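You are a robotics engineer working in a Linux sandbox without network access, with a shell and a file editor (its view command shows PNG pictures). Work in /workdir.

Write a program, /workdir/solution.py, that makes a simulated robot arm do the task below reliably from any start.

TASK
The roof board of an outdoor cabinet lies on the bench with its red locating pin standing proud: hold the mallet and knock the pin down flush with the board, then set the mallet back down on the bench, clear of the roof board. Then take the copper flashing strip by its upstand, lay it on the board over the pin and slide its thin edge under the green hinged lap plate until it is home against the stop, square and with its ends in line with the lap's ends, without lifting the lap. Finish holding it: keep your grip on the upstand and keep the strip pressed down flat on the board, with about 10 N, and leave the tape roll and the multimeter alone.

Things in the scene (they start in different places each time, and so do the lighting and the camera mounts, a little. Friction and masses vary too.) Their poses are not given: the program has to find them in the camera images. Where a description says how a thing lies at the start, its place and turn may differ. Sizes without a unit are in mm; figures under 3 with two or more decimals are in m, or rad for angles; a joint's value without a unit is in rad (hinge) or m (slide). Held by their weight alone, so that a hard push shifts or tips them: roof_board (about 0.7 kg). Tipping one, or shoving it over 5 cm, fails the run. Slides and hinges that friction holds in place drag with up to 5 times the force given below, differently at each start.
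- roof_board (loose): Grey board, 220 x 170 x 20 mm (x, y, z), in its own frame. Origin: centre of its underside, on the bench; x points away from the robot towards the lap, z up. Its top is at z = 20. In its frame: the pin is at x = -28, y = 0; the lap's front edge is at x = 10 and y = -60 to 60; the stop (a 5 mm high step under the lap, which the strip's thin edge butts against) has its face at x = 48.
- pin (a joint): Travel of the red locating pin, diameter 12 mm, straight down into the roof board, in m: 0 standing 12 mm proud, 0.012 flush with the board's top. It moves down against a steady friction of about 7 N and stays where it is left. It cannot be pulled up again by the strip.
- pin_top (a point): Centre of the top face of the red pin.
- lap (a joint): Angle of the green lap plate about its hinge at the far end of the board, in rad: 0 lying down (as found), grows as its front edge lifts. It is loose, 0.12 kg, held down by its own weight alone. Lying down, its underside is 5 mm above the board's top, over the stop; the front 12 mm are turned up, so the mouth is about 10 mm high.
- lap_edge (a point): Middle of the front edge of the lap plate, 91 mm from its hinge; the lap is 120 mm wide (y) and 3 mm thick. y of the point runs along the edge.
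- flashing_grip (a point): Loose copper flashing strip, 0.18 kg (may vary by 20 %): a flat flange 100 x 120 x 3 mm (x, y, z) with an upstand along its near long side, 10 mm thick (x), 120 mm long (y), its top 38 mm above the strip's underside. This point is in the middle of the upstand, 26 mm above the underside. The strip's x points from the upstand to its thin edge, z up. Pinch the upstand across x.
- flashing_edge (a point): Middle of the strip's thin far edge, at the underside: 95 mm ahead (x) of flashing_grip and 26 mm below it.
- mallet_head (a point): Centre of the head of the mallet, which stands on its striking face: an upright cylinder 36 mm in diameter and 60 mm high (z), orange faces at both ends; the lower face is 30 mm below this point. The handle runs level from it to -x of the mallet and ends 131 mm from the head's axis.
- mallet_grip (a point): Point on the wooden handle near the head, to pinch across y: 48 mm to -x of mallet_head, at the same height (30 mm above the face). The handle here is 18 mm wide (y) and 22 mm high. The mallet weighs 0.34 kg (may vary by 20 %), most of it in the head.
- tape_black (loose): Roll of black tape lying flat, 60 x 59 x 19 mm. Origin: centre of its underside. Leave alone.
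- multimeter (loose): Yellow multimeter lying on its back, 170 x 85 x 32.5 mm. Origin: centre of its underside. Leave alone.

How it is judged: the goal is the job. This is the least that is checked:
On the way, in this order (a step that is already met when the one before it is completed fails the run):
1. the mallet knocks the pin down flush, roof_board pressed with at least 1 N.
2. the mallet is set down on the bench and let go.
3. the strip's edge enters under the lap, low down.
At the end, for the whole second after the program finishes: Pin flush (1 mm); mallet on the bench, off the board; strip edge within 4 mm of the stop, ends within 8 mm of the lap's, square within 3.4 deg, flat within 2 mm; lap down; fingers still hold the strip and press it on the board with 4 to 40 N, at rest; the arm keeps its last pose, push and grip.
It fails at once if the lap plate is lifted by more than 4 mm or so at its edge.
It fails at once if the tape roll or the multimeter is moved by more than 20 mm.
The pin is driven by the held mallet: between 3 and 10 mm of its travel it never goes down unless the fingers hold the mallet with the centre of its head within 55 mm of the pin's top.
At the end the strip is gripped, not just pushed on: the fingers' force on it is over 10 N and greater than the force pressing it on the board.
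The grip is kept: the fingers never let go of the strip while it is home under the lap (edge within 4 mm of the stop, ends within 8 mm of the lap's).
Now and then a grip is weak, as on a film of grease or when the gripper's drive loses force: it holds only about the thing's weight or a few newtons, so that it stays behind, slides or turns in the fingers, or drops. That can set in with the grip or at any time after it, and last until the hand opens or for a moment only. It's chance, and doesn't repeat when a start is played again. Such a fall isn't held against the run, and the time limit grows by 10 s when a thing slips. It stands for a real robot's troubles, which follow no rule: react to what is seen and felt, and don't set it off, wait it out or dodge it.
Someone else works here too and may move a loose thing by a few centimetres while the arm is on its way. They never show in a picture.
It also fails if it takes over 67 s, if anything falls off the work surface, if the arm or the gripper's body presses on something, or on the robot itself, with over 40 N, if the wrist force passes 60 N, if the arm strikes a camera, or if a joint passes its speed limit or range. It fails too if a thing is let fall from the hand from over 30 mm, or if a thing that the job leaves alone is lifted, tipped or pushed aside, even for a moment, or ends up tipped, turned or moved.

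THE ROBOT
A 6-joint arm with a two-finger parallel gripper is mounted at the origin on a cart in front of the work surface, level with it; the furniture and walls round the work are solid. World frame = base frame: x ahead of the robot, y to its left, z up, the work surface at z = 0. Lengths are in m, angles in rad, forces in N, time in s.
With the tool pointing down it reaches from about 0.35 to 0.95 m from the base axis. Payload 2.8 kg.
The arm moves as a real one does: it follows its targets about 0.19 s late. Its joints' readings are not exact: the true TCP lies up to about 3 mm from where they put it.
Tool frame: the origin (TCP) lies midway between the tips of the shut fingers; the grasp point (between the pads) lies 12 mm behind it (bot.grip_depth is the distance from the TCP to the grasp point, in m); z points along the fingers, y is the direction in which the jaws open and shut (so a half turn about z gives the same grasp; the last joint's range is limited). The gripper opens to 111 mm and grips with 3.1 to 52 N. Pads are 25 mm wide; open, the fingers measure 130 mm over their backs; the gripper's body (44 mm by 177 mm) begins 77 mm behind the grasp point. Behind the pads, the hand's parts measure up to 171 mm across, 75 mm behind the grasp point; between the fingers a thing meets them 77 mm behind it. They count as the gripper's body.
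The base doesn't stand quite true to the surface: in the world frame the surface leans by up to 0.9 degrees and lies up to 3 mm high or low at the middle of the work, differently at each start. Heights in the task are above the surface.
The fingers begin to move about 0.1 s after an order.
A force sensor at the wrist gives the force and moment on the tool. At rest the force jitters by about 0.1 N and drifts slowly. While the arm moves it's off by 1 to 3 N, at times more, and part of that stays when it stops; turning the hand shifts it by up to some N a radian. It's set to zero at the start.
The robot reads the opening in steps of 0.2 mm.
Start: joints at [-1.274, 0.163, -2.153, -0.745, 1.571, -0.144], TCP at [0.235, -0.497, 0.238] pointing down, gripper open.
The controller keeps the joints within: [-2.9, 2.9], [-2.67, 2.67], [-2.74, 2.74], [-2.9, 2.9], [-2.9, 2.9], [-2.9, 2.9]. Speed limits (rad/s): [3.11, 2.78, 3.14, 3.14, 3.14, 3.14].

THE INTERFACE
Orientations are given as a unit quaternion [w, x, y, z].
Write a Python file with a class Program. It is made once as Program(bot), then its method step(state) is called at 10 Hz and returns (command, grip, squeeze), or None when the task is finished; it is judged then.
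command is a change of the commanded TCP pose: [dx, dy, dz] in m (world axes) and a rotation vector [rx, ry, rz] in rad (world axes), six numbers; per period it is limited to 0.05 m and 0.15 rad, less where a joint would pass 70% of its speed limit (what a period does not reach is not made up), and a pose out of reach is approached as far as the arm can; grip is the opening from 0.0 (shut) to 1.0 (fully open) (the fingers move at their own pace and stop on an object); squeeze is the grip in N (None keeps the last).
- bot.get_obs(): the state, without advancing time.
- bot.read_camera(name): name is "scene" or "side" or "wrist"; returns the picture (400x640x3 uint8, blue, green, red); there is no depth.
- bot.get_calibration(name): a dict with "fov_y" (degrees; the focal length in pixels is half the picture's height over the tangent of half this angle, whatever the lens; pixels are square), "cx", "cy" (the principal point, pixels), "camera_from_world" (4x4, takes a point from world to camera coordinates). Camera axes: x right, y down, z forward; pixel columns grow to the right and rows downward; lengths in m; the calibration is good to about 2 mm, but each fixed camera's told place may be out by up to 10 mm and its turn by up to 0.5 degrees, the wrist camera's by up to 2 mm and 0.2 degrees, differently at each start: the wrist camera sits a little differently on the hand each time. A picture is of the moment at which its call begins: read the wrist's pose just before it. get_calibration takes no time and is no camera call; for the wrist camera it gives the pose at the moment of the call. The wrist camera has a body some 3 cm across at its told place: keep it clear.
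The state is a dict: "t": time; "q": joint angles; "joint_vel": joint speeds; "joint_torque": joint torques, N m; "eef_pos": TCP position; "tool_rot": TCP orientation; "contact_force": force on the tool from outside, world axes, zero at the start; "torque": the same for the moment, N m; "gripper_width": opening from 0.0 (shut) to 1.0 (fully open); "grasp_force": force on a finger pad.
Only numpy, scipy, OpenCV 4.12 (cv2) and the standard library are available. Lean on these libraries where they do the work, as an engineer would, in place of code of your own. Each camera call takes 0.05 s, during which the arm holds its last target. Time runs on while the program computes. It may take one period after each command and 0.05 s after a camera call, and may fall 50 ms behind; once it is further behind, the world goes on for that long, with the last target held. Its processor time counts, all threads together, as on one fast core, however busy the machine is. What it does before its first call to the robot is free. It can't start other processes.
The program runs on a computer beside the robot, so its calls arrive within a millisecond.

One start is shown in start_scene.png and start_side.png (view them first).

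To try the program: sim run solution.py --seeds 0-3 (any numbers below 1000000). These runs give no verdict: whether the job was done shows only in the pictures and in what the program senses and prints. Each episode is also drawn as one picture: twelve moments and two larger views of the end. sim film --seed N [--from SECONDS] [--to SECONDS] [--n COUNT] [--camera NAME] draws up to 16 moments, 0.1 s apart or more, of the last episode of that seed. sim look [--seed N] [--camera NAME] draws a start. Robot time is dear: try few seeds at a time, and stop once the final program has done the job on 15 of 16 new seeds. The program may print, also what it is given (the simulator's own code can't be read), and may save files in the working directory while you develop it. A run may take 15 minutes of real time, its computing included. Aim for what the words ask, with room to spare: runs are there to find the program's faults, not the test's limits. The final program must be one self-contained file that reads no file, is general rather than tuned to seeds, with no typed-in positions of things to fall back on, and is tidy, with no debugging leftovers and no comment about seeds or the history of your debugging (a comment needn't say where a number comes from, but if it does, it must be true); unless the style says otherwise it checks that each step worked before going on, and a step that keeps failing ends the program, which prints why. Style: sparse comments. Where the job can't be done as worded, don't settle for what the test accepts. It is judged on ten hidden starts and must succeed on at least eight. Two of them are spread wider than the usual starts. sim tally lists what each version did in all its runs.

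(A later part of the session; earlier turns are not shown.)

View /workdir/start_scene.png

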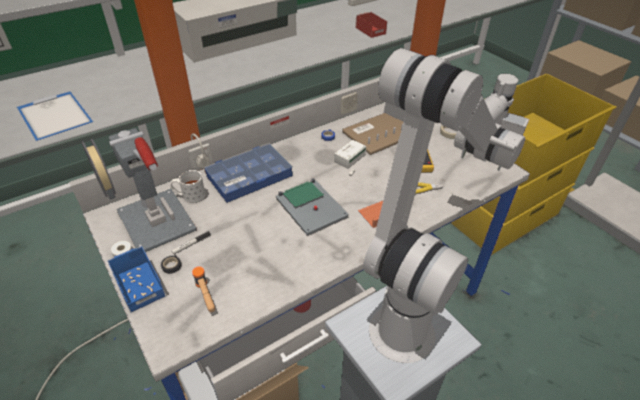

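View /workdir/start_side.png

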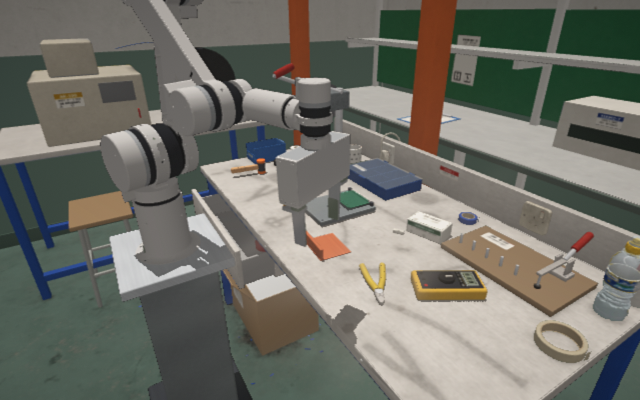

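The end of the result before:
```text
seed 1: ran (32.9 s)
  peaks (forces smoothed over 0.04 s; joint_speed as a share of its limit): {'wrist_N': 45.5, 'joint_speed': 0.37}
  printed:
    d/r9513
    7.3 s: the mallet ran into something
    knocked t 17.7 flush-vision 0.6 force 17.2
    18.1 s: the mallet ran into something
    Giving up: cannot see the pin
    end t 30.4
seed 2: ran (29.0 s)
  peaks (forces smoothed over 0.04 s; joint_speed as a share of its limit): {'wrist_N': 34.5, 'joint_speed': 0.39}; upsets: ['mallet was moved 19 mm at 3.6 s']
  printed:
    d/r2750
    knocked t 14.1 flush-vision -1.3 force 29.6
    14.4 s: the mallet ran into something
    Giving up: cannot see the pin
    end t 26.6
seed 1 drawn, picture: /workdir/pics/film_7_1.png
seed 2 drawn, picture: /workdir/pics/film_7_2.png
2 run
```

```bash
cd /workdir; sed -n '25,225p' d/r9513/log.txt | cut -c1-190
```

```bash
cd /workdir; sed -n '/^9\.[0-9]* .*knock/,/^15/p' d/r2750/log.txt | cut -c1-190; grep -n -B1 SPOT d/r2750/log.txt | tail -12|cut -c1-120; ls d/r2750 d/r9513
```

```text
2.40 survey/move cmd [450.   0. 380.] err [-1.61 -1.38  0.38] F [0.24 0.39 0.54] M [-0.    0.08  0.01] g 0 0.4
   SPOT board True 0.97 [465.96  58.16  -3.97] [-0.01  0.02 10.19] 
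   SPOT mallet True 0.93 [419.31 281.18  -2.05] [ 0.02  0.01 20.42] 
   SPOT strip True 0.96 [ 329.56 -273.01   -1.33] [ -0.02   0.04 -10.93] 
2.50 drive_pin/pick/move cmd [449.39   2.58 377.2 ] err [-0.16 -3.43  3.14] F [0. 0. 0.] M [0. 0. 0.] g 0 0.4
2.65 drive_pin/pick/move cmd [447.58  10.24 368.92] err [  2.11 -10.89  11.58] F [-0.22 -0.05  0.24] M [-0.01  0.01  0.02] g 0 0.4
2.75 drive_pin/pick/move cmd [444.65  22.67 355.47] err [  5.12 -21.98  24.6 ] F [-0.17 -0.76  0.62] M [-0.01  0.02 -0.01] g 0 8.0
2.85 drive_pin/pick/move cmd [440.7   39.39 337.38] err [  9.12 -34.29  40.01] F [ 0.73 -0.98  1.15] M [-0.05 -0.03 -0.02] g 0 19.9
2.95 drive_pin/pick/move cmd [435.89  59.77 315.33] err [ 11.79 -45.56  51.45] F [-1.8  -1.41  0.91] M [-0.02 -0.02 -0.01] g 0 32.1
3.05 drive_pin/pick/move cmd [430.4   83.02 290.17] err [ 14.   -55.34  61.39] F [-0.38 -2.67 -0.94] M [-0.02 -0.03 -0.02] g 0 44.2
3.15 drive_pin/pick/move cmd [424.45 108.25 262.87] err [ 16.47 -63.3   70.45] F [ 0.52 -0.55  1.65] M [-0.03 -0.04 -0.  ] g 0 49.3
3.25 drive_pin/pick/move cmd [418.25 134.49 234.48] err [ 18.4  -68.87  76.94] F [ 0.81  1.16 -1.41] M [-0.03 -0.05  0.  ] g 0 50.0
3.35 drive_pin/pick/move cmd [412.06 160.72 206.09] err [ 19.74 -71.69  80.48] F [-2.26 -2.25 -0.73] M [-0.02 -0.04 -0.01] g 0 50.0
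3.45 drive_pin/pick/move cmd [406.1  185.95 178.79] err [ 20.32 -71.71  80.86] F [-0.26 -0.    1.84] M [-0.   -0.04  0.  ] g 0 50.0
3.55 drive_pin/pick/move cmd [400.62 209.21 153.63] err [ 20.05 -68.97  78.03] F [-1.11  0.36 -1.58] M [ 0.01 -0.08  0.01] g 0 50.0
3.65 drive_pin/pick/move cmd [395.81 229.58 131.58] err [ 18.7 -63.6  71.9] F [ 0.31  0.02 -3.02] M [ 0.01 -0.08  0.  ] g 0 50.0
3.75 drive_pin/pick/move cmd [391.86 246.31 113.48] err [ 16.41 -55.85  62.85] F [ 3.14  0.38 -0.21] M [ 0.01 -0.05  0.  ] g 0 50.0
3.85 drive_pin/pick/move cmd [388.92 258.74 100.03] err [ 13.27 -46.13  51.21] F [ 1.3   1.15 -1.64] M [ 0.03 -0.12 -0.  ] g 0 50.0
3.95 drive_pin/pick/move cmd [387.12 266.39  91.75] err [  7.19 -35.81  36.11] F [-2.73 -0.57 -4.44] M [ 0.03 -0.12  0.01] g 0 50.0
4.05 drive_pin/pick/move cmd [386.51 268.98  88.95] err [  0.71 -24.44  19.83] F [ 0.06  1.61 -0.  ] M [ 0.04 -0.08  0.  ] g 0 50.0
4.15 drive_pin/pick/move cmd [386.51 268.98  88.95] err [ -2.41 -13.63   7.31] F [ 0.45 -0.32  0.35] M [ 0.06 -0.12  0.01] g 0 50.0
4.25 drive_pin/pick/move cmd [386.51 268.98  88.95] err [-4.01 -7.17  0.2 ] F [-0.21 -0.97 -1.01] M [ 0.03 -0.09  0.  ] g 0 50.0
4.35 drive_pin/pick/move cmd [386.51 268.98  88.95] err [-2.73 -3.34 -0.67] F [ 0.01 -0.09  0.32] M [ 0.03 -0.12  0.01] g 0 50.0
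   SPOT mallet True 0.96 [419.02 280.67  -0.59] [-0.06  0.17 21.07] 
4.45 drive_pin/pick/move cmd [386.5  268.93  85.31] err [-0.93 -1.67  4.37] F [0. 0. 0.] M [0. 0. 0.] g 0 50.0
4.60 drive_pin/pick/move cmd [386.48 268.81  75.11] err [ 0.33 -0.73 15.48] F [ 0.62 -0.13 -0.12] M [-0.03  0.01  0.  ] g 0 50.0
4.70 drive_pin/pick/move cmd [386.45 268.63  60.36] err [ 1.16 -0.01 29.31] F [ 0.43 -0.57 -0.41] M [-0.03  0.02 -0.  ] g 0 50.0
4.80 drive_pin/pick/move cmd [386.42 268.43  44.  ] err [ 2.23  0.74 40.47] F [0.36 0.26 0.99] M [-0.05  0.01 -0.02] g 0 50.0
4.90 drive_pin/pick/move cmd [386.39 268.26  29.25] err [ 2.8   1.18 44.33] F [0.11 0.41 0.28] M [-0.    0.01 -0.01] g 0 50.0
5.00 drive_pin/pick/move cmd [386.37 268.13  19.05] err [ 2.15  1.01 39.45] F [-0.59 -0.68  1.16] M [-0.03  0.    0.  ] g 0 50.0
5.10 drive_pin/pick/move cmd [386.37 268.09  15.41] err [ 0.21  0.11 26.43] F [ 0.26  0.9  -0.55] M [-0.04  0.01 -0.  ] g 0 50.0
5.20 drive_pin/pick/move cmd [386.37 268.09  15.41] err [-0.88 -0.4  12.3 ] F [-0.09  0.38 -0.34] M [-0.02 -0.    0.02] g 0 50.0
5.30 drive_pin/pick/move cmd [386.37 268.09  15.41] err [-1.92 -0.89  2.99] F [-0.08 -0.47 -0.42] M [-0.03 -0.01 -0.02] g 0 50.0
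5.40 drive_pin/pick/move cmd [386.37 268.09  15.41] err [-1.54 -0.72  0.21] F [ 0.02 -0.26 -0.71] M [-0.02 -0.01 -0.  ] g 0 50.0
   SPOT mallet True 0.98 [418.6  280.77  -0.66] [-0.06  0.39 21.01] 
5.50 drive_pin/pick cmd [386.37 268.09  15.41] err [-0.23 -0.08  1.14] F [ 0.23 -0.19 -0.  ] M [-0.03  0.01 -0.03] g 0 50.0
5.65 drive_pin/pick cmd [386.37 268.09  15.41] err [0.36 0.2  1.64] F [ 0.25  0.19 -0.58] M [-0.03 -0.   -0.01] g 0 50.0
5.75 drive_pin/pick cmd [386.37 268.09  15.41] err [0.37 0.36 1.7 ] F [ 0.2   0.51 -0.29] M [-0.01  0.01 -0.02] g 0 42.4
5.85 drive_pin/pick cmd [386.37 268.09  15.41] err [0.37 0.39 1.71] F [ 0.12  0.27 -0.18] M [-0.02  0.01 -0.01] g 0 30.5
5.95 drive_pin/pick cmd [386.37 268.09  15.41] err [0.37 0.29 1.61] F [ 0.35 -3.07  0.55] M [-0.67 -0.14 -0.04] g 1 18.3
6.05 drive_pin/pick cmd [386.37 268.09  15.41] err [0.43 0.4  1.52] F [-3.22 -1.16  9.71] M [-0.27  0.53 -0.03] g 52 17.7
   HELD 0.91 [-0.14  0.66 -0.07] [ 0.34  0.56 -0.16] world [418.24 281.33  -0.73] [ 0.28  0.95 20.84]
6.15 drive_pin/pick/move cmd [386.37 268.09  18.91] err [ 0.42  0.43 -2.03] F [0. 0. 0.] M [0. 0. 0.] g 52 17.7
6.30 drive_pin/pick/move cmd [386.37 268.09  25.91] err [ 0.44  0.44 -9.01] F [ 0.15 -0.11 -0.1 ] M [-0.01  0.01 -0.02] g 52 17.7
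6.40 drive_pin/pick/move cmd [386.37 268.09  29.41] err [  0.48   0.44 -12.38] F [  3.86   1.87 -13.03] M [ 0.24 -0.47  0.  ] g 52 17.7
6.50 drive_pin/pick/move cmd [387.3  268.46  13.79] err [-1.19 -0.27  4.85] F [  3.65   0.82 -14.86] M [ 0.2  -0.36 -0.  ] g 52 17.7
6.60 drive_pin/pick/move/settle cmd [387.3  268.46  13.79] err [ 1.29  0.88 11.89] F [  3.55   1.73 -13.55] M [ 0.22 -0.42  0.02] g 52 17.7
6.70 drive_pin/pick/move/settle cmd [387.3  268.46  13.79] err [ 1.33  0.91 11.56] F [  2.28  -0.18 -12.51] M [ 0.19 -0.39  0.  ] g 52 17.7
6.80 drive_pin/pick/move/settle cmd [387.3  268.46  13.79] err [-0.91 -0.17  4.98] F [  3.05   2.25 -15.17] M [ 0.22 -0.42  0.01] g 52 17.7
6.90 drive_pin/pick/move/settle cmd [387.3  268.46  13.79] err [-0.22  0.2   2.84] F [-7.1  -3.46 30.08] M [-0.54  0.96 -0.02] g 52 17.7
   HELD 0.91 [0.09 0.06 0.28] [ 0.08 -0.29  0.07] world [419.14 281.86  -0.66] [ 0.36  0.56 20.96]
7.00 drive_pin/knock/knock/bring_to_board/carry cmd [387.3  268.46  17.23] err [ 0.3   0.44 -0.61] F [0. 0. 0.] M [0. 0. 0.] g 52 17.7 proud 12.00
7.15 drive_pin/knock/knock/bring_to_board/carry cmd [387.3  268.46  24.12] err [ 0.37  0.46 -7.46] F [-0.14 -0.24  0.19] M [-0.03  0.08  0.  ] g 52 17.7 proud 12.00
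7.25 drive_pin/knock/knock/bring_to_board/carry cmd [387.68 268.92  16.78] err [0. 0. 0.] F [  8.5    3.76 -21.73] M [ 0.66 -1.42  0.01] g 52 17.7 proud 12.00
7.35 drive_pin/recover cmd [387.68 268.92  16.78] err [-1.01 -0.47  0.76] F [  7.87   3.41 -38.42] M [ 0.58 -1.12  0.02] g 52 17.7
7.45 drive_pin/recover cmd [387.68 268.92  16.78] err [-0.44 -0.17  2.04] F [  9.69   4.36 -37.14] M [ 0.69 -1.25  0.02] g 52 17.7
7.55 drive_pin/recover/let_go/touch_down cmd [387.68 268.92  14.78] err [0.59 0.26 4.5 ] F [0. 0. 0.] M [0. 0. 0.] g 52 17.7
7.65 drive_pin/recover/let_go/touch_down cmd [387.68 268.92  12.78] err [0.54 0.26 5.52] F [ 0.24 -0.12 -0.24] M [-0.04  0.    0.  ] g 52 17.7
7.75 drive_pin/recover/let_go/release cmd [387.68 268.92  12.78] err [0.41 0.19 4.27] F [ 0.24 -0.45  0.58] M [-0.01 -0.   -0.01] g 52 17.7
7.85 drive_pin/recover/let_go/release cmd [387.68 268.92  12.78] err [1.11 0.55 3.79] F [-6.64 -2.25 26.34] M [-0.45  0.85 -0.02] g 52 17.7
7.95 drive_pin/recover/let_go/release cmd [387.68 268.92  12.78] err [-0.    0.02  1.61] F [1.03 0.12 3.17] M [ 0.   -0.08 -0.01] g 0 25.4
8.05 drive_pin/recover/let_go/release cmd [387.68 268.92  12.78] err [-0.53 -0.26  0.61] F [0.34 0.56 2.77] M [ 0.02 -0.1  -0.01] g 0 37.1
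8.15 drive_pin/pick/rise/move cmd [387.68 268.92  16.62] err [-0.57 -0.28 -3.31] F [0. 0. 0.] M [0. 0. 0.] g 0 47.5
8.25 drive_pin/pick/rise/move cmd [387.68 268.92  27.38] err [ -0.59  -0.24 -14.05] F [ 0.05 -0.2  -0.17] M [ 0.   -0.01  0.  ] g 0 49.7
8.35 drive_pin/pick/rise/move cmd [387.68 268.92  42.93] err [ -0.41  -0.18 -29.15] F [-0.01  0.1  -0.08] M [ 0.02 -0.01  0.01] g 0 50.0
8.45 drive_pin/pick/rise/move cmd [387.68 268.92  60.19] err [ -0.4   -0.17 -42.28] F [ 0.52  0.1  -1.91] M [-0.02  0.01  0.01] g 0 50.0
8.55 drive_pin/pick/rise/move cmd [387.68 268.92  75.74] err [  0.95   0.42 -45.55] F [-0.64  0.94 -0.98] M [-0.  0.  0.] g 0 50.0
8.65 drive_pin/pick/rise/move cmd [387.68 268.92  86.5 ] err [  1.88   0.86 -40.19] F [-0.86  0.35 -0.74] M [0.02 0.01 0.01] g 0 50.0
8.75 drive_pin/pick/rise/move cmd [387.68 268.92  90.34] err [  2.94   1.36 -26.82] F [ 0.66 -0.1  -0.37] M [-0.01  0.02  0.01] g 0 50.0
8.85 drive_pin/pick/move cmd [386.45 269.34  90.34] err [  4.95   1.34 -11.71] F [0. 0. 0.] M [0. 0. 0.] g 0 50.0
8.95 drive_pin/pick/move cmd [386.45 269.34  90.34] err [ 4.92  1.32 -2.06] F [-0.81  1.2  -0.64] M [ 0.01  0.01 -0.01] g 0 50.0
9.05 drive_pin/pick/move cmd [386.45 269.34  90.34] err [3.13 0.46 0.45] F [ 0.29  0.99 -0.94] M [-0.01  0.03  0.  ] g 0 50.0
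9.15 drive_pin/pick/move cmd [386.45 269.34  90.34] err [ 1.48 -0.29 -0.06] F [-0.17  1.   -0.09] M [-0. -0. -0.] g 0 50.0
   SPOT mallet True 0.97 [421.62 282.43  -0.39] [-0.06  0.18 21.53] 
9.25 drive_pin/pick/move cmd [386.58 269.35  86.64] err [ 0.49 -0.7   2.98] F [0. 0. 0.] M [0. 0. 0.] g 0 50.0
9.40 drive_pin/pick/move cmd [386.94 269.38  76.27] err [ 0.04 -0.8  13.7 ] F [-0.42 -0.1  -0.11] M [ 0.   -0.01 -0.02] g 0 50.0
9.50 drive_pin/pick/move cmd [387.47 269.43  61.29] err [-0.46 -0.81 28.52] F [-1.04 -0.33 -0.87] M [-0.02  0.03 -0.  ] g 0 50.0
9.60 drive_pin/pick/move cmd [388.05 269.49  44.66] err [ 1.53  0.33 42.99] F [-0.71  0.64  1.58] M [-0.01 -0.02 -0.  ] g 0 50.0
9.70 drive_pin/pick/move cmd [388.57 269.54  29.68] err [ 1.5   0.49 46.82] F [ 0.31 -0.52  1.22] M [ 0.02 -0.02 -0.02] g 0 50.0
9.80 drive_pin/pick/move cmd [388.93 269.57  19.31] err [ 0.1  -0.03 41.12] F [-0.14 -1.28  2.55] M [ 0.02 -0.02 -0.01] g 0 50.0
9.90 drive_pin/pick/move cmd [389.06 269.58  15.61] err [-2.59 -1.25 27.35] F [-0.67 -0.74 -0.48] M [-0.02 -0.01 -0.01] g 0 50.0
10.00 drive_pin/pick/move cmd [389.06 269.58  15.61] err [-5.41 -2.53 12.26] F [ 0.24  0.36 -0.89] M [-0.02  0.01 -0.02] g 0 50.0
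10.10 drive_pin/pick/move cmd [389.06 269.58  15.61] err [-5.91 -2.78  3.  ] F [ 0.4  -0.3  -0.83] M [-0.    0.01 -0.01] g 0 50.0
10.20 drive_pin/pick/move cmd [389.06 269.58  15.61] err [-3.88 -1.83  0.57] F [-0.16 -0.11  0.51] M [-0.   -0.02 -0.01] g 0 50.0
   SPOT mallet True 0.98 [421.05 282.57  -0.81] [-0.02  0.38 21.5 ] 
10.30 drive_pin/pick/move cmd [388.49 269.74  15.19] err [-0.96 -0.89  1.88] F [0. 0. 0.] M [0. 0. 0.] g 0 50.0
10.45 drive_pin/pick/move cmd [388.49 269.74  15.19] err [ 0.62 -0.15  2.69] F [-0.92  0.82  0.4 ] M [-0.01 -0.01 -0.  ] g 0 50.0
10.55 drive_pin/pick/move cmd [388.49 269.74  15.19] err [ 0.46 -0.21  1.93] F [-0.88  0.41 -0.31] M [-0.01 -0.01 -0.  ] g 0 50.0
10.65 drive_pin/pick/move cmd [388.49 269.74  15.19] err [ 0.03 -0.41  0.97] F [-0.85  0.65 -0.27] M [-0.02 -0.02 -0.01] g 0 50.0
10.75 drive_pin/pick cmd [388.49 269.74  15.19] err [-0.15 -0.48  0.6 ] F [-0.77  0.81 -0.19] M [-0.03 -0.01 -0.01] g 0 50.0
10.85 drive_pin/pick cmd [388.49 269.74  15.19] err [-0.09 -0.46  0.62] F [-1.02  0.8  -0.09] M [-0.02 -0.01 -0.01] g 0 50.0
10.95 drive_pin/pick cmd [388.49 269.74  15.19] err [-0.02 -0.47  0.67] F [-0.77  0.78 -0.04] M [-0.03 -0.02 -0.02] g 0 42.4
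11.05 drive_pin/pick cmd [388.49 269.74  15.19] err [-0.04 -0.45  0.66] F [-0.86  0.77 -0.17] M [-0.   -0.01 -0.02] g 0 30.5
11.15 drive_pin/pick cmd [388.49 269.74  15.19] err [-0.   -0.43  0.67] F [-0.83  0.68 -0.38] M [-0.01 -0.   -0.  ] g 0 18.3
11.25 drive_pin/pick cmd [388.49 269.74  15.19] err [-0.   -0.46  0.68] F [-0.89  1.11 -0.23] M [ 0.05 -0.01 -0.01] g 52 17.7
   HELD 0.91 [-0.36  0.22  0.26] [ 0.27  0.79 -0.13] world [420.64 282.64  -0.54] [ 0.25  1.17 21.37]
11.35 drive_pin/pick/move cmd [388.49 269.74  18.69] err [ 0.02 -0.48 -2.8 ] F [0. 0. 0.] M [0. 0. 0.] g 52 17.7
11.50 drive_pin/pick/move cmd [388.49 269.74  25.69] err [ 0.4  -0.29 -9.73] F [-0.2  -0.45 -2.71] M [-0.1   0.08 -0.02] g 52 17.7
11.60 drive_pin/pick/move cmd [388.49 269.74  29.19] err [  0.53  -0.25 -13.01] F [-0.64 -0.24 -2.61] M [-0.11  0.07 -0.02] g 52 17.7
11.70 drive_pin/pick/move cmd [388.49 269.74  29.19] err [  0.37  -0.31 -10.57] F [-1.13 -0.77 -4.55] M [-0.12  0.1  -0.01] g 52 17.7
11.80 drive_pin/pick/move cmd [388.49 269.74  29.19] err [ 2.86  0.84 -3.08] F [ 0.02  0.26 -2.38] M [-0.12  0.1  -0.  ] g 52 17.7
11.90 drive_pin/pick/move cmd [388.49 269.74  29.19] err [4.04 1.43 2.11] F [-0.17  0.13 -1.41] M [-0.08  0.06 -0.01] g 52 17.7
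   HELD 0.91 [ 0.08 -0.03 -0.22] [ 0.04 -0.14 -0.14] world [423.31 283.75  14.86] [ 0.29  0.65 21.19]
12.00 drive_pin/knock/knock/bring_to_board/carry cmd [388.88 265.96  29.18] err [2.11 4.39 2.11] F [0. 0. 0.] M [0. 0. 0.] g 52 17.7 proud 12.00
12.15 drive_pin/knock/knock/bring_to_board/carry cmd [390.04 254.86  29.13] err [-0.47 14.73  1.35] F [-0.51  1.02  0.58] M [ 0.03 -0.03  0.  ] g 52 17.7 proud 12.00
12.25 drive_pin/knock/knock/bring_to_board/carry cmd [391.88 237.22  28.95] err [-3.4  30.53  0.88] F [-0.87  2.32  1.11] M [ 0.1  -0.02  0.  ] g 52 17.7 proud 12.00
   HELD 0.91 [-0.    0.03  0.25] [0.03 0.19 0.12] world [420.58 273.93  13.08] [ 0.27  1.4  20.93]
12.35 drive_pin/knock/knock/bring_to_board/carry cmd [394.28 214.22  40.73] err [ -5.96  46.57 -11.14] F [-0.25  1.44 -0.41] M [0.08 0.02 0.02] g 52 17.7 proud 12.00
12.50 drive_pin/knock/knock/bring_to_board/carry cmd [397.08 187.44  53.38] err [ -5.48  55.54 -22.22] F [-1.66  1.74  2.29] M [ 0.06 -0.05  0.  ] g 52 17.7 proud 12.00
12.60 drive_pin/knock/knock/bring_to_board/carry cmd [400.08 158.7   53.25] err [ -9.78  67.73 -22.18] F [-1.42  2.65  0.09] M [0.09 0.04 0.03] g 52 17.7 proud 12.00
   HELD 0.91 [0.02 0.02 0.4 ] [0.04 0.16 0.16] world [425.11 216.09  22.69] [ 0.24  1.55 18.26]
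12.70 drive_pin/knock/knock/bring_to_board/carry cmd [403.07 129.96  53.13] err [-10.78  74.56 -13.96] F [-1.67  1.1   4.2 ] M [ 0.08 -0.02  0.  ] g 52 17.7 proud 12.00
12.85 drive_pin/knock/knock/bring_to_board/carry cmd [405.87 103.18  53.01] err [-7.04 66.68 -2.18] F [-0.32  1.37  1.41] M [ 0.02 -0.03 -0.  ] g 52 17.7 proud 12.00
12.95 drive_pin/knock/knock/bring_to_board/carry cmd [408.27  80.19  52.9 ] err [-6.7  67.97  0.13] F [0.29 2.13 2.74] M [0.05 0.01 0.01] g 52 17.7 proud 12.00
   HELD 0.91 [-0.05  0.05  0.28] [0.03 0.16 0.17] world [438.83 132.43  38.84] [ 0.05  0.06 14.13]
13.05 drive_pin/knock/knock/bring_to_board/carry cmd [410.11  62.54  52.82] err [-5.2  60.66  1.7 ] F [-1.68  1.75  1.88] M [ 0.    0.   -0.01] g 52 17.7 proud 12.00
13.20 drive_pin/knock/knock/bring_to_board/carry cmd [411.27  51.45  52.77] err [-3.66 38.29  0.97] F [-0.89  0.71  1.96] M [-0.06  0.01  0.02] g 52 17.7 proud 12.00
13.30 drive_pin/knock/knock/bring_to_board/carry cmd [411.66  47.66  52.76] err [-2.69 26.2   0.89] F [0.27 2.11 1.15] M [0.02 0.02 0.02] g 52 17.7 proud 12.00
   HELD 0.91 [-0.03  0.05  0.2 ] [0.04 0.17 0.07] world [444.76  67.35  38.08] [-0.13 -0.21 10.8 ]
13.40 drive_pin/knock/knock/bring_to_board/carry cmd [411.66  47.66  52.76] err [-1.38 12.41  0.93] F [-0.79 -0.2   0.42] M [-0.06  0.   -0.01] g 52 17.7 proud 12.00
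13.55 drive_pin/knock/knock/bring_to_board/carry cmd [411.66  47.66  52.76] err [-0.2   1.58  0.87] F [-0.74  0.8   1.15] M [-0.02  0.02 -0.  ] g 52 17.7 proud 12.00
13.65 drive_pin/knock/knock/bring_to_board/carry cmd [411.66  47.66  52.76] err [-0.03  0.01  0.76] F [-0.42  0.84  0.46] M [0.   0.03 0.01] g 52 17.7 proud 12.00
   HELD 0.91 [-0.06  0.03  0.07] [-0.02  0.15  0.11] world [446.25  54.52  37.87] [-0.09 -0.41 10.32]
   HELD 0.91 [-0.02  0.1   0.16] [0.06 0.1  0.07] world [446.29  54.6   37.95] [ 0.01 -0.47 10.29]
   SPOT board True 0.99 [465.55  58.77  -1.11] [ 0.01  0.06 10.1 ] 
13.75 drive_pin/knock/knock/move cmd [411.45  47.99  51.11] err [ 0.24 -0.45  2.38] F [0. 0. 0.] M [0. 0. 0.] g 52 17.7 proud 12.00
13.95 drive_pin/knock/knock/move cmd [411.23  48.32  49.46] err [ 0.59 -0.82  4.04] F [-0.28  0.16 -0.21] M [-0.    0.01  0.01] g 52 17.7 proud 12.00
14.05 drive_pin/knock/knock/move cmd [411.23  48.32  49.46] err [ 0.98 -0.87  3.74] F [ 0.14 -0.14  0.36] M [ 0.01 -0.01  0.  ] g 52 17.7 proud 12.00
14.15 drive_pin/knock/knock/move cmd [411.23  48.32  49.46] err [ 0.8  -0.85  2.15] F [ 0.61 -0.01  0.33] M [-0.01 -0.01  0.01] g 52 17.7 proud 12.00
14.25 drive_pin/knock/knock/move cmd [411.23  48.32  49.46] err [-0.19 -0.74  0.27] F [-0.01 -0.35  0.85] M [-0.01 -0.01  0.  ] g 52 17.7 proud 12.00
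14.35 drive_pin/knock/knock/touch_down cmd [411.23  48.32  48.96] err [-0.57 -0.73  0.46] F [0. 0. 0.] M [0. 0. 0.] g 52 17.7 proud 12.00
14.45 drive_pin/knock/knock/touch_down cmd [411.23  48.32  48.46] err [-0.27 -0.76  1.22] F [-0.51  0.31 -0.19] M [0.02 0.01 0.  ] g 52 17.7 proud 12.00
14.55 drive_pin/knock/knock/touch_down cmd [411.23  48.32  47.96] err [ 0.   -0.81  2.02] F [-0.15  0.36 -0.33] M [ 0.02 -0.01  0.02] g 52 17.7 proud 12.00
14.65 drive_pin/knock/knock/touch_down cmd [411.23  48.32  47.46] err [ 0.14 -0.79  2.42] F [ 0.17 -0.1   0.02] M [-0.    0.    0.01] g 52 17.7 proud 12.00
14.75 drive_pin/knock/knock/touch_down cmd [411.23  48.32  46.96] err [-0.19 -0.76  2.08] F [ 0.47 -0.05 -0.32] M [ 0.01  0.02 -0.01] g 52 17.7 proud 12.00
14.85 drive_pin/knock/knock/touch_down cmd [411.23  48.32  46.46] err [-0.41 -0.74  1.84] F [0.08 0.31 0.33] M [-0.    0.02  0.01] g 52 17.7 proud 12.00
14.95 drive_pin/knock/knock/touch_down cmd [411.23  48.32  45.96] err [-0.57 -0.72  1.76] F [-0.06  0.07 -0.18] M [-0.    0.01  0.03] g 52 17.7 proud 12.00
15.05 drive_pin/knock/knock/touch_down cmd [411.23  48.32  45.46] err [-0.66 -0.76  1.76] F [-0.07  0.35  0.03] M [ 0.01 -0.01 -0.  ] g 52 17.7 proud 12.00
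   HELD 0.91 [0.03 0.   0.02] [ 0.01 -0.13 -0.02] world [445.45  54.5   31.61] [ 0.02 -0.69 10.01]
15.15 drive_pin/knock/knock cmd [411.24  48.32  48.38] err [-0.47 -0.74 -1.33] F [-1.77 -0.32  5.61] M [0.05 0.21 0.02] g 52 17.7 proud 12.00
15.30 drive_pin/knock/knock cmd [411.24  48.31  54.22] err [-0.25 -0.74 -7.39] F [-3.07  0.03 11.01] M [0.08 0.27 0.  ] g 52 17.7 proud 12.00
15.40 drive_pin/knock/knock cmd [411.24  48.31  57.14] err [ -0.23  -0.74 -10.16] F [-0.4   0.42  3.76] M [0.11 0.07 0.03] g 52 17.7 proud 12.00
15.50 drive_pin/knock/knock cmd [411.24  48.31  41.64] err [-1.64 -0.64  6.12] F [ 0.19  0.01 -1.32] M [-0.    0.05 -0.  ] g 52 17.7 proud 12.00
15.60 drive_pin/knock/knock cmd [411.24  48.31  41.64] err [ 0.2  -0.79 11.95] F [-0.76 -0.28  0.13] M [ 0.01  0.01 -0.01] g 52 17.7 proud 12.00
15.70 drive_pin/knock/knock cmd [411.24  48.31  41.64] err [ 1.36 -0.86 11.97] F [ 0.16 -0.59  0.27] M [ 0.03 -0.07  0.01] g 52 17.7 proud 12.00
15.80 drive_pin/knock/knock cmd [411.24  48.31  41.64] err [-1.01 -0.7   4.54] F [ 2.72 -0.99 11.63] M [-0.1  -1.07 -0.06] g 52 17.7 proud 12.00
15.90 drive_pin/knock/knock cmd [411.24  48.31  41.64] err [-1.18 -0.7   0.39] F [ 3.04 -0.59 10.91] M [-0.05 -1.02 -0.03] g 52 17.7 proud 12.00
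   HELD 0.91 [ 0.01 -0.07  0.03] [-0.1   0.04  0.07] world [444.78  54.49  25.95] [-0.01 -0.39 10.09]
16.00 drive_pin/knock/knock cmd [411.23  48.33  44.1 ] err [-1.07 -0.7  -2.57] F [ 0.5  -0.53  9.87] M [ 0.   -0.45 -0.02] g 52 17.7 proud 6.39
16.15 drive_pin/knock/knock cmd [411.21  48.37  49.02] err [-1.01 -0.74 -7.44] F [ 0.23 -0.12  8.69] M [-0.   -0.29 -0.01] g 52 17.7 proud 6.39
16.25 drive_pin/knock/knock cmd [411.21  48.39  51.48] err [-0.95 -0.77 -9.78] F [0.19 0.33 1.38] M [ 0.06 -0.14  0.  ] g 52 17.7 proud 6.39
16.35 drive_pin/knock/knock cmd [411.21  48.39  36.48] err [-1.63 -0.71  6.37] F [-0.7  -0.22 -0.91] M [0.   0.04 0.  ] g 52 17.7 proud 6.39
16.45 drive_pin/knock/knock cmd [411.21  48.39  36.48] err [ 0.82 -0.89 11.96] F [0.78 0.53 1.61] M [ 0.   -0.1  -0.01] g 52 17.7 proud 6.39
16.55 drive_pin/knock/knock cmd [411.21  48.39  36.48] err [ 1.81 -1.02 11.61] F [0.35 0.21 0.64] M [ 0.   -0.09 -0.01] g 52 17.7 proud 6.39
16.65 drive_pin/knock/knock cmd [411.21  48.39  36.48] err [-0.62 -0.83  4.43] F [ 1.9  -1.13 12.96] M [-0.1  -0.98 -0.05] g 52 17.7 proud 6.39
16.75 drive_pin/knock/knock cmd [411.21  48.39  36.48] err [-0.76 -0.79  0.57] F [ 2.58 -0.29 12.01] M [-0.03 -1.01 -0.05] g 52 17.7 proud 6.39
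   HELD 0.9 [ 0.01  0.03 -0.06] [ 0.05 -0.12  0.  ] world [445.19  54.48  20.98] [ 0.02 -0.57 10.05]
16.85 drive_pin/knock/knock cmd [411.21  48.39  39.01] err [-0.68 -0.78 -2.44] F [ 0.58 -0.4   9.92] M [-0.02 -0.43 -0.03] g 52 17.7 proud 1.38
17.00 drive_pin/knock/knock cmd [411.22  48.38  44.07] err [-0.66 -0.77 -7.47] F [ 0.23 -0.19  8.86] M [ 0.   -0.29 -0.01] g 52 17.7 proud 1.38
17.10 drive_pin/knock/knock cmd [411.23  48.38  46.61] err [-0.59 -0.79 -9.82] F [0.63 0.42 1.71] M [ 0.05 -0.16 -0.  ] g 52 17.7 proud 1.38
17.20 drive_pin/knock/knock cmd [411.23  48.38  34.53] err [-1.54 -0.72  3.28] F [-0.29  0.54 -1.68] M [-0.    0.06  0.01] g 52 17.7 proud 1.38
17.30 drive_pin/knock/knock cmd [411.23  48.38  34.53] err [ 0.87 -0.79  9.06] F [ 0.43 -0.48 -0.3 ] M [-0.02 -0.   -0.01] g 52 17.7 proud 1.38
17.40 drive_pin/knock/knock cmd [411.23  48.38  34.53] err [ 1.37 -0.36  9.17] F [ 0.21 -0.38 -0.23] M [ 0.02  0.01 -0.01] g 52 17.7 proud 1.38
17.50 drive_pin/knock/knock cmd [411.23  48.38  34.53] err [-0.41 -0.14  4.03] F [ 0.63  0.36 -0.71] M [-0.   -0.01 -0.02] g 52 17.7 proud 1.38
17.60 drive_pin/knock/knock cmd [411.23  48.38  34.53] err [-1.11 -0.1   0.78] F [-6.46 -0.41 21.76] M [0.03 0.74 0.02] g 52 17.7 proud 1.38
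   HELD 0.9 [-0.04  0.05  0.02] [0.03 0.04 0.02] world [445.24  55.21  19.71] [ 0.06 -0.51 10.12]
17.70 drive_pin/put_mallet_back/carry cmd [411.23  48.38  37.6 ] err [-0.58 -0.11 -2.31] F [0. 0. 0.] M [0. 0. 0.] g 52 17.7
17.85 drive_pin/put_mallet_back/carry cmd [411.23  48.38  45.02] err [-0.6  -0.11 -9.72] F [ 1.17 -0.06 -0.83] M [-0.01 -0.22 -0.01] g 52 17.7
17.95 drive_pin/put_mallet_back/carry cmd [410.7   48.26  35.55] err [0. 0. 0.] F [  5.82  -0.19 -16.16] M [-0.14 -0.78 -0.05] g 52 17.7
18.05 drive_pin/recover cmd [410.7   48.26  35.55] err [-0.47  0.    1.81] F [  4.93   0.19 -18.24] M [-0.14 -0.55 -0.03] g 52 17.7
18.15 drive_pin/recover cmd [410.7   48.26  35.55] err [ 1.11 -0.12  4.44] F [  4.89  -0.53 -17.76] M [-0.16 -0.56 -0.05] g 52 17.7
18.25 drive_pin/recover/let_go/touch_down cmd [410.7   48.26  33.55] err [ 1.54 -0.13  5.68] F [0. 0. 0.] M [0. 0. 0.] g 52 17.7
18.35 drive_pin/recover/let_go/touch_down cmd [410.7   48.26  31.55] err [ 0.6  -0.09  5.39] F [-0.33  0.37 -0.77] M [ 0.01  0.01 -0.  ] g 52 17.7
18.45 drive_pin/recover/let_go/touch_down cmd [410.7   48.26  29.55] err [ 0.37 -0.03  6.07] F [-1.06  0.58 -0.56] M [-0.01  0.01 -0.02] g 52 17.7
18.55 drive_pin/recover/let_go cmd [411.7   48.15  35.06] err [0. 0. 0.] F [-7.33  0.26 22.93] M [0.11 0.71 0.03] g 52 17.7
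18.65 drive_pin/recover/let_go/release cmd [411.7   48.15  35.06] err [ 0.8  -0.04 -0.33] F [-11.33   0.05  40.95] M [0.17 1.12 0.06] g 52 17.7
18.75 drive_pin/recover/let_go/release cmd [411.7   48.15  35.06] err [ 0.91 -0.02 -0.33] F [-10.56   0.02  39.39] M [0.21 1.03 0.07] g 52 17.7
18.85 drive_pin/recover/let_go/release cmd [411.7   48.15  35.06] err [ 0.53 -0.02 -0.8 ] F [-0.25  0.79  2.45] M [ 0.03 -0.11 -0.  ] g 0 25.4
18.95 drive_pin/recover/let_go/release cmd [411.7   48.15  35.06] err [-0.07  0.03 -1.22] F [-0.28  0.26  1.81] M [ 0.02 -0.09 -0.01] g 0 37.1
19.05 drive_pin/rise/move cmd [411.7   48.15  38.74] err [ 0.28 -0.   -4.02] F [0. 0. 0.] M [0. 0. 0.] g 0 47.5
19.15 drive_pin/rise/move cmd [411.7   48.15  48.79] err [  0.59  -0.01 -13.29] F [-0.01 -0.68 -0.24] M [-0.02 -0.01 -0.01] g 0 49.7
19.25 drive_pin/rise/move cmd [411.7   48.15  62.53] err [  0.43  -0.02 -25.87] F [ 0.57 -0.55  0.4 ] M [-0.02 -0.01 -0.01] g 0 50.0
19.35 drive_pin/rise/move cmd [411.7   48.15  76.26] err [  0.66  -0.01 -34.56] F [-0.1  -0.06 -0.84] M [-0.   -0.   -0.02] g 0 50.0
19.45 drive_pin/rise/move cmd [411.7   48.15  86.32] err [  0.83  -0.03 -34.31] F [ 0.06 -0.94  0.29] M [-0.01 -0.   -0.03] g 0 50.0
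19.55 drive_pin/rise/move cmd [411.7   48.15  90.  ] err [  1.95  -0.11 -24.15] F [-0.06 -0.45 -0.58] M [-0.03  0.   -0.02] g 0 50.0
   SPOT mallet True 0.96 [449.05  55.11  19.38] [-0.07  0.34 10.42] 
19.65 drive_pin/pick/rise/move cmd [411.7   48.15  92.98] err [  3.38  -0.24 -13.29] F [0. 0. 0.] M [0. 0. 0.] g 0 50.0
19.80 drive_pin/pick/rise/move cmd [411.7   48.15 100.19] err [ 3.95 -0.29 -8.37] F [ 2.26 -0.45 -0.07] M [ 0.01 -0.02 -0.01] g 0 50.0
19.90 drive_pin/pick/rise/move cmd [411.7   48.15 107.39] err [  1.84  -0.11 -14.83] F [ 1.18  0.6  -1.03] M [ 0.01  0.   -0.  ] g 0 50.0
20.00 drive_pin/pick/rise/move cmd [411.7   48.15 110.38] err [ -0.93   0.07 -16.45] F [ 1.    0.44 -1.19] M [ 0.01 -0.    0.01] g 0 50.0
20.10 drive_pin/pick/move cmd [413.16  48.47 110.38] err [ -3.78  -0.1  -10.77] F [0. 0. 0.] M [0. 0. 0.] g 0 50.0
20.20 drive_pin/pick/move cmd [414.62  48.78 110.38] err [-5.88 -0.38 -4.72] F [0.57 0.3  2.41] M [ 0.   -0.01  0.  ] g 0 50.0
20.30 drive_pin/pick/move cmd [414.62  48.78 110.38] err [-6.59 -0.32 -2.95] F [ 0.2  -0.75  0.45] M [ 0.    0.03 -0.  ] g 0 50.0
20.40 drive_pin/pick/move cmd [414.62  48.78 110.38] err [-5.4  -0.4  -2.42] F [ 0.34 -0.83  0.43] M [-0.    0.01 -0.01] g 0 50.0
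20.50 drive_pin/pick/move cmd [414.62  48.78 110.38] err [-3.66 -0.55 -1.21] F [ 0.8  -0.56  0.8 ] M [ 0.   -0.01 -0.01] g 0 50.0
   SPOT mallet True 0.96 [449.13  55.02  19.19] [-0.07  0.2  10.42] 
20.60 drive_pin/pick/move cmd [414.63  48.77 106.65] err [-2.22 -0.68  3.07] F [0. 0. 0.] M [0. 0. 0.] g 0 50.0
20.75 drive_pin/pick/move cmd [414.64  48.76  96.22] err [-1.19 -0.97 13.62] F [ 0.17 -0.23  0.12] M [-0.02 -0.01 -0.02] g 0 50.0
20.85 drive_pin/pick/move cmd [414.66  48.74  81.15] err [-0.77 -1.08 28.57] F [-0.57 -0.4  -0.15] M [0.01 0.03 0.  ] g 0 50.0
20.95 drive_pin/pick/move cmd [414.68  48.72  64.42] err [ 3.16 -1.36 43.1 ] F [-0.07 -0.56  0.3 ] M [0.01 0.   0.02] g 0 50.0
21.05 drive_pin/pick/move cmd [414.69  48.7   49.34] err [ 6.17 -1.57 48.29] F [0.41 0.02 0.67] M [-0.01  0.01 -0.01] g 0 50.0
```

```text
9.05 drive_pin/knock/knock/bring_to_board/carry cmd [504.2   28.71  55.5 ] err [-24.53  59.42   1.9 ] F [ 0.01 -0.58  0.91] M [-0.02  0.01  0.  ] g 52 17.7 proud 12.00
9.20 drive_pin/knock/knock/bring_to_board/carry cmd [508.1   18.05  55.47] err [-16.46  39.51   3.28] F [ 1.83  0.95 -2.07] M [-0.08 -0.04 -0.02] g 52 17.7 proud 12.00
9.30 drive_pin/knock/knock/bring_to_board/carry cmd [509.43  14.4   55.46] err [-12.68  28.48   3.03] F [ 1.18 -0.12  0.01] M [-0.05 -0.02 -0.02] g 52 17.7 proud 12.00
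   HELD 0.9 [-0.07  0.01  0.39] [0.12 0.2  0.14] world [535.24  22.69  42.02] [  0.14  -0.33 -10.74]
9.40 drive_pin/knock/knock/bring_to_board/carry cmd [509.43  14.4   55.46] err [-7.98 15.57  2.94] F [0.64 0.6  0.98] M [-0.08 -0.02 -0.02] g 52 17.7 proud 12.00
9.55 drive_pin/knock/knock/bring_to_board/carry cmd [509.43  14.4   55.46] err [-3.25  4.34  2.79] F [ 0.92  0.05 -0.35] M [-0.09 -0.02 -0.01] g 52 17.7 proud 12.00
9.65 drive_pin/knock/knock/bring_to_board/carry cmd [509.43  14.4   55.46] err [-1.57  1.75  2.01] F [ 0.88 -0.17  0.49] M [-0.04  0.01 -0.01] g 52 17.7 proud 12.00
   HELD 0.89 [-0.06 -0.02  0.15] [-0.02  0.1   0.12] world [542.29   8.56  39.89] [-0.03 -0.45 -9.64]
   HELD 0.89 [-0.06 -0.03  0.13] [-0.02  0.11  0.12] world [542.48   8.32  39.63] [-0.03 -0.44 -9.62]
   SPOT board True 0.99 [561.96   6.49  -1.03] [ 0.01  0.03 -9.52] 
9.75 drive_pin/knock/knock/move cmd [508.86  15.4   53.05] err [-0.51 -0.18  3.44] F [0. 0. 0.] M [0. 0. 0.] g 52 17.7 proud 12.00
9.95 drive_pin/knock/knock/move cmd [508.28  16.4   50.63] err [ 0.75 -1.87  5.38] F [-0.33  0.19 -0.1 ] M [-0.   -0.03 -0.01] g 52 17.7 proud 12.00
10.05 drive_pin/knock/knock/move cmd [508.28  16.4   50.63] err [-0.07 -1.77  3.63] F [-0.09  0.26  1.16] M [-0.01 -0.02 -0.01] g 52 17.7 proud 12.00
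10.15 drive_pin/knock/knock/move cmd [508.28  16.4   50.63] err [-0.16 -1.79  1.43] F [-0.15  0.03 -0.25] M [ 0.01 -0.05  0.01] g 52 17.7 proud 12.00
10.25 drive_pin/knock/knock/move cmd [508.28  16.4   50.63] err [ 0.1  -1.81  0.01] F [-0.29 -0.52 -0.35] M [0.01 0.02 0.01] g 52 17.7 proud 12.00
10.35 drive_pin/knock/knock/touch_down cmd [508.28  16.4   50.13] err [ 0.6  -1.87  0.61] F [0. 0. 0.] M [0. 0. 0.] g 52 17.7 proud 12.00
10.45 drive_pin/knock/knock/touch_down cmd [508.28  16.4   49.63] err [ 1.01 -1.93  1.51] F [0.05 0.06 0.15] M [-0.02  0.02  0.02] g 52 17.7 proud 12.00
10.55 drive_pin/knock/knock/touch_down cmd [508.28  16.4   49.13] err [ 1.44 -1.99  2.42] F [ 0.16  0.25 -0.01] M [-0.02  0.01  0.01] g 52 17.7 proud 12.00
10.65 drive_pin/knock/knock/touch_down cmd [508.28  16.4   48.63] err [ 1.72 -2.01  3.07] F [0.36 0.05 0.18] M [-0.    0.01  0.01] g 52 17.7 proud 12.00
10.75 drive_pin/knock/knock/touch_down cmd [508.28  16.4   48.13] err [ 1.6  -2.    2.84] F [ 0.46  0.3  -0.06] M [-0.02  0.02  0.02] g 52 17.7 proud 12.00
10.85 drive_pin/knock/knock/touch_down cmd [508.28  16.4   47.63] err [ 1.37 -1.97  2.51] F [ 0.11 -0.32  0.33] M [-0.01  0.03  0.  ] g 52 17.7 proud 12.00
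10.95 drive_pin/knock/knock/touch_down cmd [508.28  16.4   47.13] err [ 1.31 -1.87  2.43] F [ 0.27 -0.28  0.4 ] M [-0.01  0.02 -0.  ] g 52 17.7 proud 12.00
11.05 drive_pin/knock/knock/touch_down cmd [508.28  16.4   46.63] err [ 0.46 -1.09  2.09] F [0.09 0.13 0.64] M [-0.02  0.02  0.01] g 52 17.7 proud 12.00
11.15 drive_pin/knock/knock/touch_down cmd [508.28  16.4   46.13] err [ 0.21 -0.69  2.04] F [0.16 0.11 0.07] M [-0.01  0.01  0.01] g 52 17.7 proud 12.00
11.25 drive_pin/knock/knock/touch_down cmd [508.28  16.4   45.63] err [ 0.11 -0.51  1.98] F [-0.09  0.17  0.21] M [-0.02  0.01 -0.01] g 52 17.7 proud 12.00
11.35 drive_pin/knock/knock/touch_down cmd [508.28  16.4   45.13] err [ 0.09 -0.48  2.  ] F [ 0.06 -0.12  0.43] M [-0.02  0.01  0.02] g 52 17.7 proud 12.00
11.45 drive_pin/knock/knock/touch_down cmd [508.28  16.4   44.63] err [ 0.02 -0.46  1.96] F [ 0.09 -0.16  0.52] M [-0.    0.01 -0.01] g 52 17.7 proud 12.00
   HELD 0.89 [-0.01 -0.01  0.01] [-0.01 -0.04 -0.  ] world [542.42   9.32  29.77] [-0.03 -0.66 -9.51]
11.55 drive_pin/knock/knock cmd [508.28  16.4   47.56] err [ 0.15 -0.47 -1.28] F [-1.04  0.16  4.74] M [0.01 0.16 0.01] g 52 17.7 proud 12.00
11.70 drive_pin/knock/knock cmd [508.29  16.4   53.42] err [ 0.37 -0.49 -7.32] F [-3.4   0.5  11.18] M [0.08 0.47 0.02] g 52 17.7 proud 12.00
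11.80 drive_pin/knock/knock cmd [508.3   16.4   56.35] err [  0.39  -0.49 -10.22] F [-3.35  0.68 10.15] M [0.06 0.41 0.01] g 52 17.7 proud 12.00
11.90 drive_pin/knock/knock cmd [508.3   16.4   40.85] err [-0.59 -0.38  5.98] F [-0.34 -0.1   0.05] M [-0.    0.04  0.01] g 52 17.7 proud 12.00
12.00 drive_pin/knock/knock cmd [508.3   16.4   40.85] err [ 0.34 -0.52 10.87] F [ 0.01 -0.36  1.65] M [-0.01  0.02  0.  ] g 52 17.7 proud 12.00
12.10 drive_pin/knock/knock cmd [508.3   16.4   40.85] err [ 0.82 -0.57 10.67] F [0.12 0.24 0.26] M [-0.02  0.03  0.02] g 52 17.7 proud 12.00
12.20 drive_pin/knock/knock cmd [508.3   16.4   40.85] err [ 0.08 -0.45  5.22] F [-0.57 -0.66  6.87] M [ 0.   -0.11 -0.  ] g 52 17.7 proud 12.00
12.30 drive_pin/knock/knock cmd [508.3   16.4   40.85] err [-0.19 -0.43  1.85] F [ 3.62  0.07 12.43] M [-0.03 -1.05  0.02] g 52 17.7 proud 12.00
   HELD 0.99 [ 0.3  -0.03  0.92] [0.25 0.03 0.02] world [542.35   9.28  26.54] [ 0.21 -0.61 -9.52]
12.40 drive_pin/knock/knock cmd [508.23  16.44  43.68] err [-0.13 -0.45 -1.55] F [ 2.7   0.   11.45] M [-0.06 -0.84  0.  ] g 52 17.7 proud 8.77
12.55 drive_pin/knock/knock cmd [508.09  16.52  49.35] err [-0.03 -0.56 -7.23] F [ 2.27 -0.23 10.37] M [-0.04 -0.72  0.03] g 52 17.7 proud 8.77
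12.65 drive_pin/knock/knock cmd [508.02  16.56  52.18] err [  0.03  -0.56 -10.04] F [ 2.65 -0.13  8.79] M [-0.06 -0.74  0.02] g 52 17.7 proud 8.77
12.75 drive_pin/knock/knock cmd [508.02  16.56  35.9 ] err [-1.02 -0.43  6.97] F [ 0.59  0.05 -0.24] M [-0.03  0.05  0.  ] g 52 17.7 proud 8.77
12.85 drive_pin/knock/knock cmd [508.02  16.56  35.9 ] err [ 0.13 -0.08 11.83] F [0.44 1.59 2.62] M [-0.02 -0.04  0.01] g 52 17.7 proud 8.77
12.95 drive_pin/knock/knock cmd [508.02  16.56  35.9 ] err [ 0.65 -0.06 11.3 ] F [ 0.51 -0.5   1.15] M [-0.   -0.02  0.02] g 52 17.7 proud 8.77
13.05 drive_pin/knock/knock cmd [508.02  16.56  35.9 ] err [-0.08 -0.07  5.39] F [ 0.15  1.1  13.04] M [ 0.03 -0.26  0.01] g 52 17.7 proud 8.77
13.15 drive_pin/knock/knock cmd [508.02  16.56  35.9 ] err [-0.74 -0.02  1.58] F [ 3.94 -0.34 12.44] M [-0.13 -1.08  0.01] g 52 17.7 proud 8.77
   HELD 0.99 [-0.02  0.02 -0.05] [-0.01  0.14  0.09] world [541.31   9.85  21.09] [ 0.03 -0.4  -9.41]
13.25 drive_pin/knock/knock cmd [508.02  16.57  38.6 ] err [-0.93 -0.01 -1.84] F [ 1.85  0.11 11.49] M [-0.09 -0.78  0.02] g 52 17.7 proud 3.35
13.40 drive_pin/knock/knock cmd [508.01  16.58  44.01] err [-0.91 -0.02 -7.25] F [ 1.68 -0.28 10.7 ] M [-0.1  -0.66  0.01] g 52 17.7 proud 3.35
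13.50 drive_pin/knock/knock cmd [508.    16.59  46.72] err [-0.91 -0.04 -9.95] F [ 2.04 -0.26  9.5 ] M [-0.08 -0.71 -0.  ] g 52 17.7 proud 3.35
13.60 drive_pin/knock/knock cmd [508.    16.59  31.9 ] err [-1.42  0.03  5.78] F [-0.57 -0.59 -0.49] M [-0.    0.06 -0.  ] g 52 17.7 proud 3.35
13.70 drive_pin/knock/knock cmd [508.    16.59  31.9 ] err [-0.09 -0.32 10.35] F [ 0.32 -0.74  1.34] M [-0.01 -0.04  0.01] g 52 17.7 proud 3.35
13.80 drive_pin/knock/knock cmd [508.    16.59  31.9 ] err [ 0.41 -0.4  10.03] F [ 0.01 -0.31  0.66] M [0.01 0.03 0.02] g 52 17.7 proud 3.35
13.90 drive_pin/knock/knock cmd [508.    16.59  31.9 ] err [-0.4  -0.29  4.84] F [-0.59  0.48  6.54] M [-0.02 -0.13  0.02] g 52 17.7 proud 3.35
14.00 drive_pin/knock/knock cmd [508.    16.59  31.9 ] err [-0.31 -0.21  2.1 ] F [-8.35  3.95 33.74] M [0.72 0.87 0.06] g 52 17.7 proud 3.35
   HELD 0.89 [-0.21 -0.15 -0.66] [-0.21 -0.59 -0.32] world [542.11   9.41  17.92] [-0.2  -1.36 -9.82]
14.10 drive_pin/put_mallet_back/carry cmd [508.    16.59  35.46] err [ 0.01 -0.27 -1.43] F [0. 0. 0.] M [0. 0. 0.] g 52 17.7
14.25 drive_pin/put_mallet_back/carry cmd [508.    16.59  44.07] err [  0.03  -0.28 -10.03] F [ 1.63 -0.07 -3.  ] M [-0.03 -0.24  0.01] g 52 17.7
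14.35 drive_pin/put_mallet_back/carry cmd [508.06  16.32  34.18] err [0. 0. 0.] F [  8.55  -0.61 -18.76] M [-0.11 -1.38  0.  ] g 52 17.7
14.45 drive_pin/recover cmd [508.06  16.32  34.18] err [-1.25  0.07  1.22] F [  8.32  -2.21 -30.01] M [-0.46 -1.01 -0.04] g 52 17.7
14.55 drive_pin/recover cmd [508.06  16.32  34.18] err [-0.33 -0.06  3.21] F [  8.21  -2.28 -29.42] M [-0.46 -1.03 -0.04] g 52 17.7
14.65 drive_pin/recover/let_go/touch_down cmd [508.06  16.32  32.18] err [ 0.64 -0.15  5.34] F [0. 0. 0.] M [0. 0. 0.] g 52 17.7
14.75 drive_pin/recover/let_go/touch_down cmd [508.06  16.32  30.18] err [ 0.58 -0.15  5.94] F [ 0.08 -0.29 -0.45] M [0.   0.06 0.01] g 52 17.7
14.85 drive_pin/recover/let_go/touch_down cmd [508.06  16.32  28.18] err [ 0.39 -0.08  6.36] F [-0.35 -0.06 -0.97] M [-0.01  0.04  0.  ] g 52 17.7
14.95 drive_pin/recover/let_go cmd [509.35  16.11  33.96] err [0. 0. 0.] F [-7.79  0.33 23.64] M [ 0.11  0.89 -0.01] g 52 17.7
15.05 drive_pin/recover/let_go/release cmd [509.35  16.11  33.96] err [ 0.91 -0.11 -0.3 ] F [-11.23   1.17  37.87] M [ 0.14  1.3  -0.01] g 52 17.7
--
196-18.25 drive_pin/pick/move/settle cmd [511.4   14.31  33.97] err [ 1.63 -0.67  2.55] F [0.11 0.9  1.01] M [-0.02  0.0
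197:   SPOT mallet True 0.91 [545.5    9.    17.87] [ 0.11  0.08 -9.84] 
--
256-23.85 drive_pin/rise/move cmd [445.73 195.26  90.  ] err [  5.34   0.81 -25.77] F [ 0.75 -0.75  0.59] M [0.01 0.02 0
257:   SPOT mallet True 0.93 [479.14 177.56   3.76] [  0.13   0.2  -26.29] 
--
266-24.80 drive_pin/inspect_pin/inspect_pin/move cmd [509.86 167.33  88.97] err [-4.72  3.73  1.24] F [ 0.85  1.89 -0.97
267:   SPOT board True 0.99 [561.89   4.66  -1.99] [ 0.03  0.07 -9.76] 
--
283-26.45 drive_pin/inspect_pin/inspect_pin/move cmd [ 459.58 -129.94   88.01] err [-1.63  2.26 -2.38] F [-0.26 -0.96 -0
284:   SPOT board True 1.0 [562.4    7.63  -1.75] [-0.    0.02 -9.75] 
d/r2750:
02.50.pk
04.25.pk
04.90.pk
05.95.pk
07.00.pk
07.65.pk
08.00.pk
08.35.pk
08.70.pk
09.05.pk
09.40.pk
09.75.pk
09.80.pk
11.55.pk
12.40.pk
13.25.pk
14.10.pk
16.05.pk
17.00.pk
18.35.pk
19.40.pk
20.05.pk
20.40.pk
20.75.pk
21.10.pk
21.45.pk
21.80.pk
23.95.pk
24.90.pk
26.55.pk
log.txt

d/r9513:
02.50.pk
04.45.pk
05.50.pk
06.15.pk
07.00.pk
09.25.pk
10.30.pk
11.35.pk
12.00.pk
12.35.pk
12.70.pk
13.05.pk
13.40.pk
13.75.pk
13.80.pk
15.15.pk
16.00.pk
16.85.pk
17.70.pk
19.65.pk
20.60.pk
21.65.pk
22.70.pk
23.35.pk
23.70.pk
24.05.pk
24.40.pk
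24.75.pk
25.10.pk
27.75.pk
28.80.pk
30.45.pk
log.txt
```

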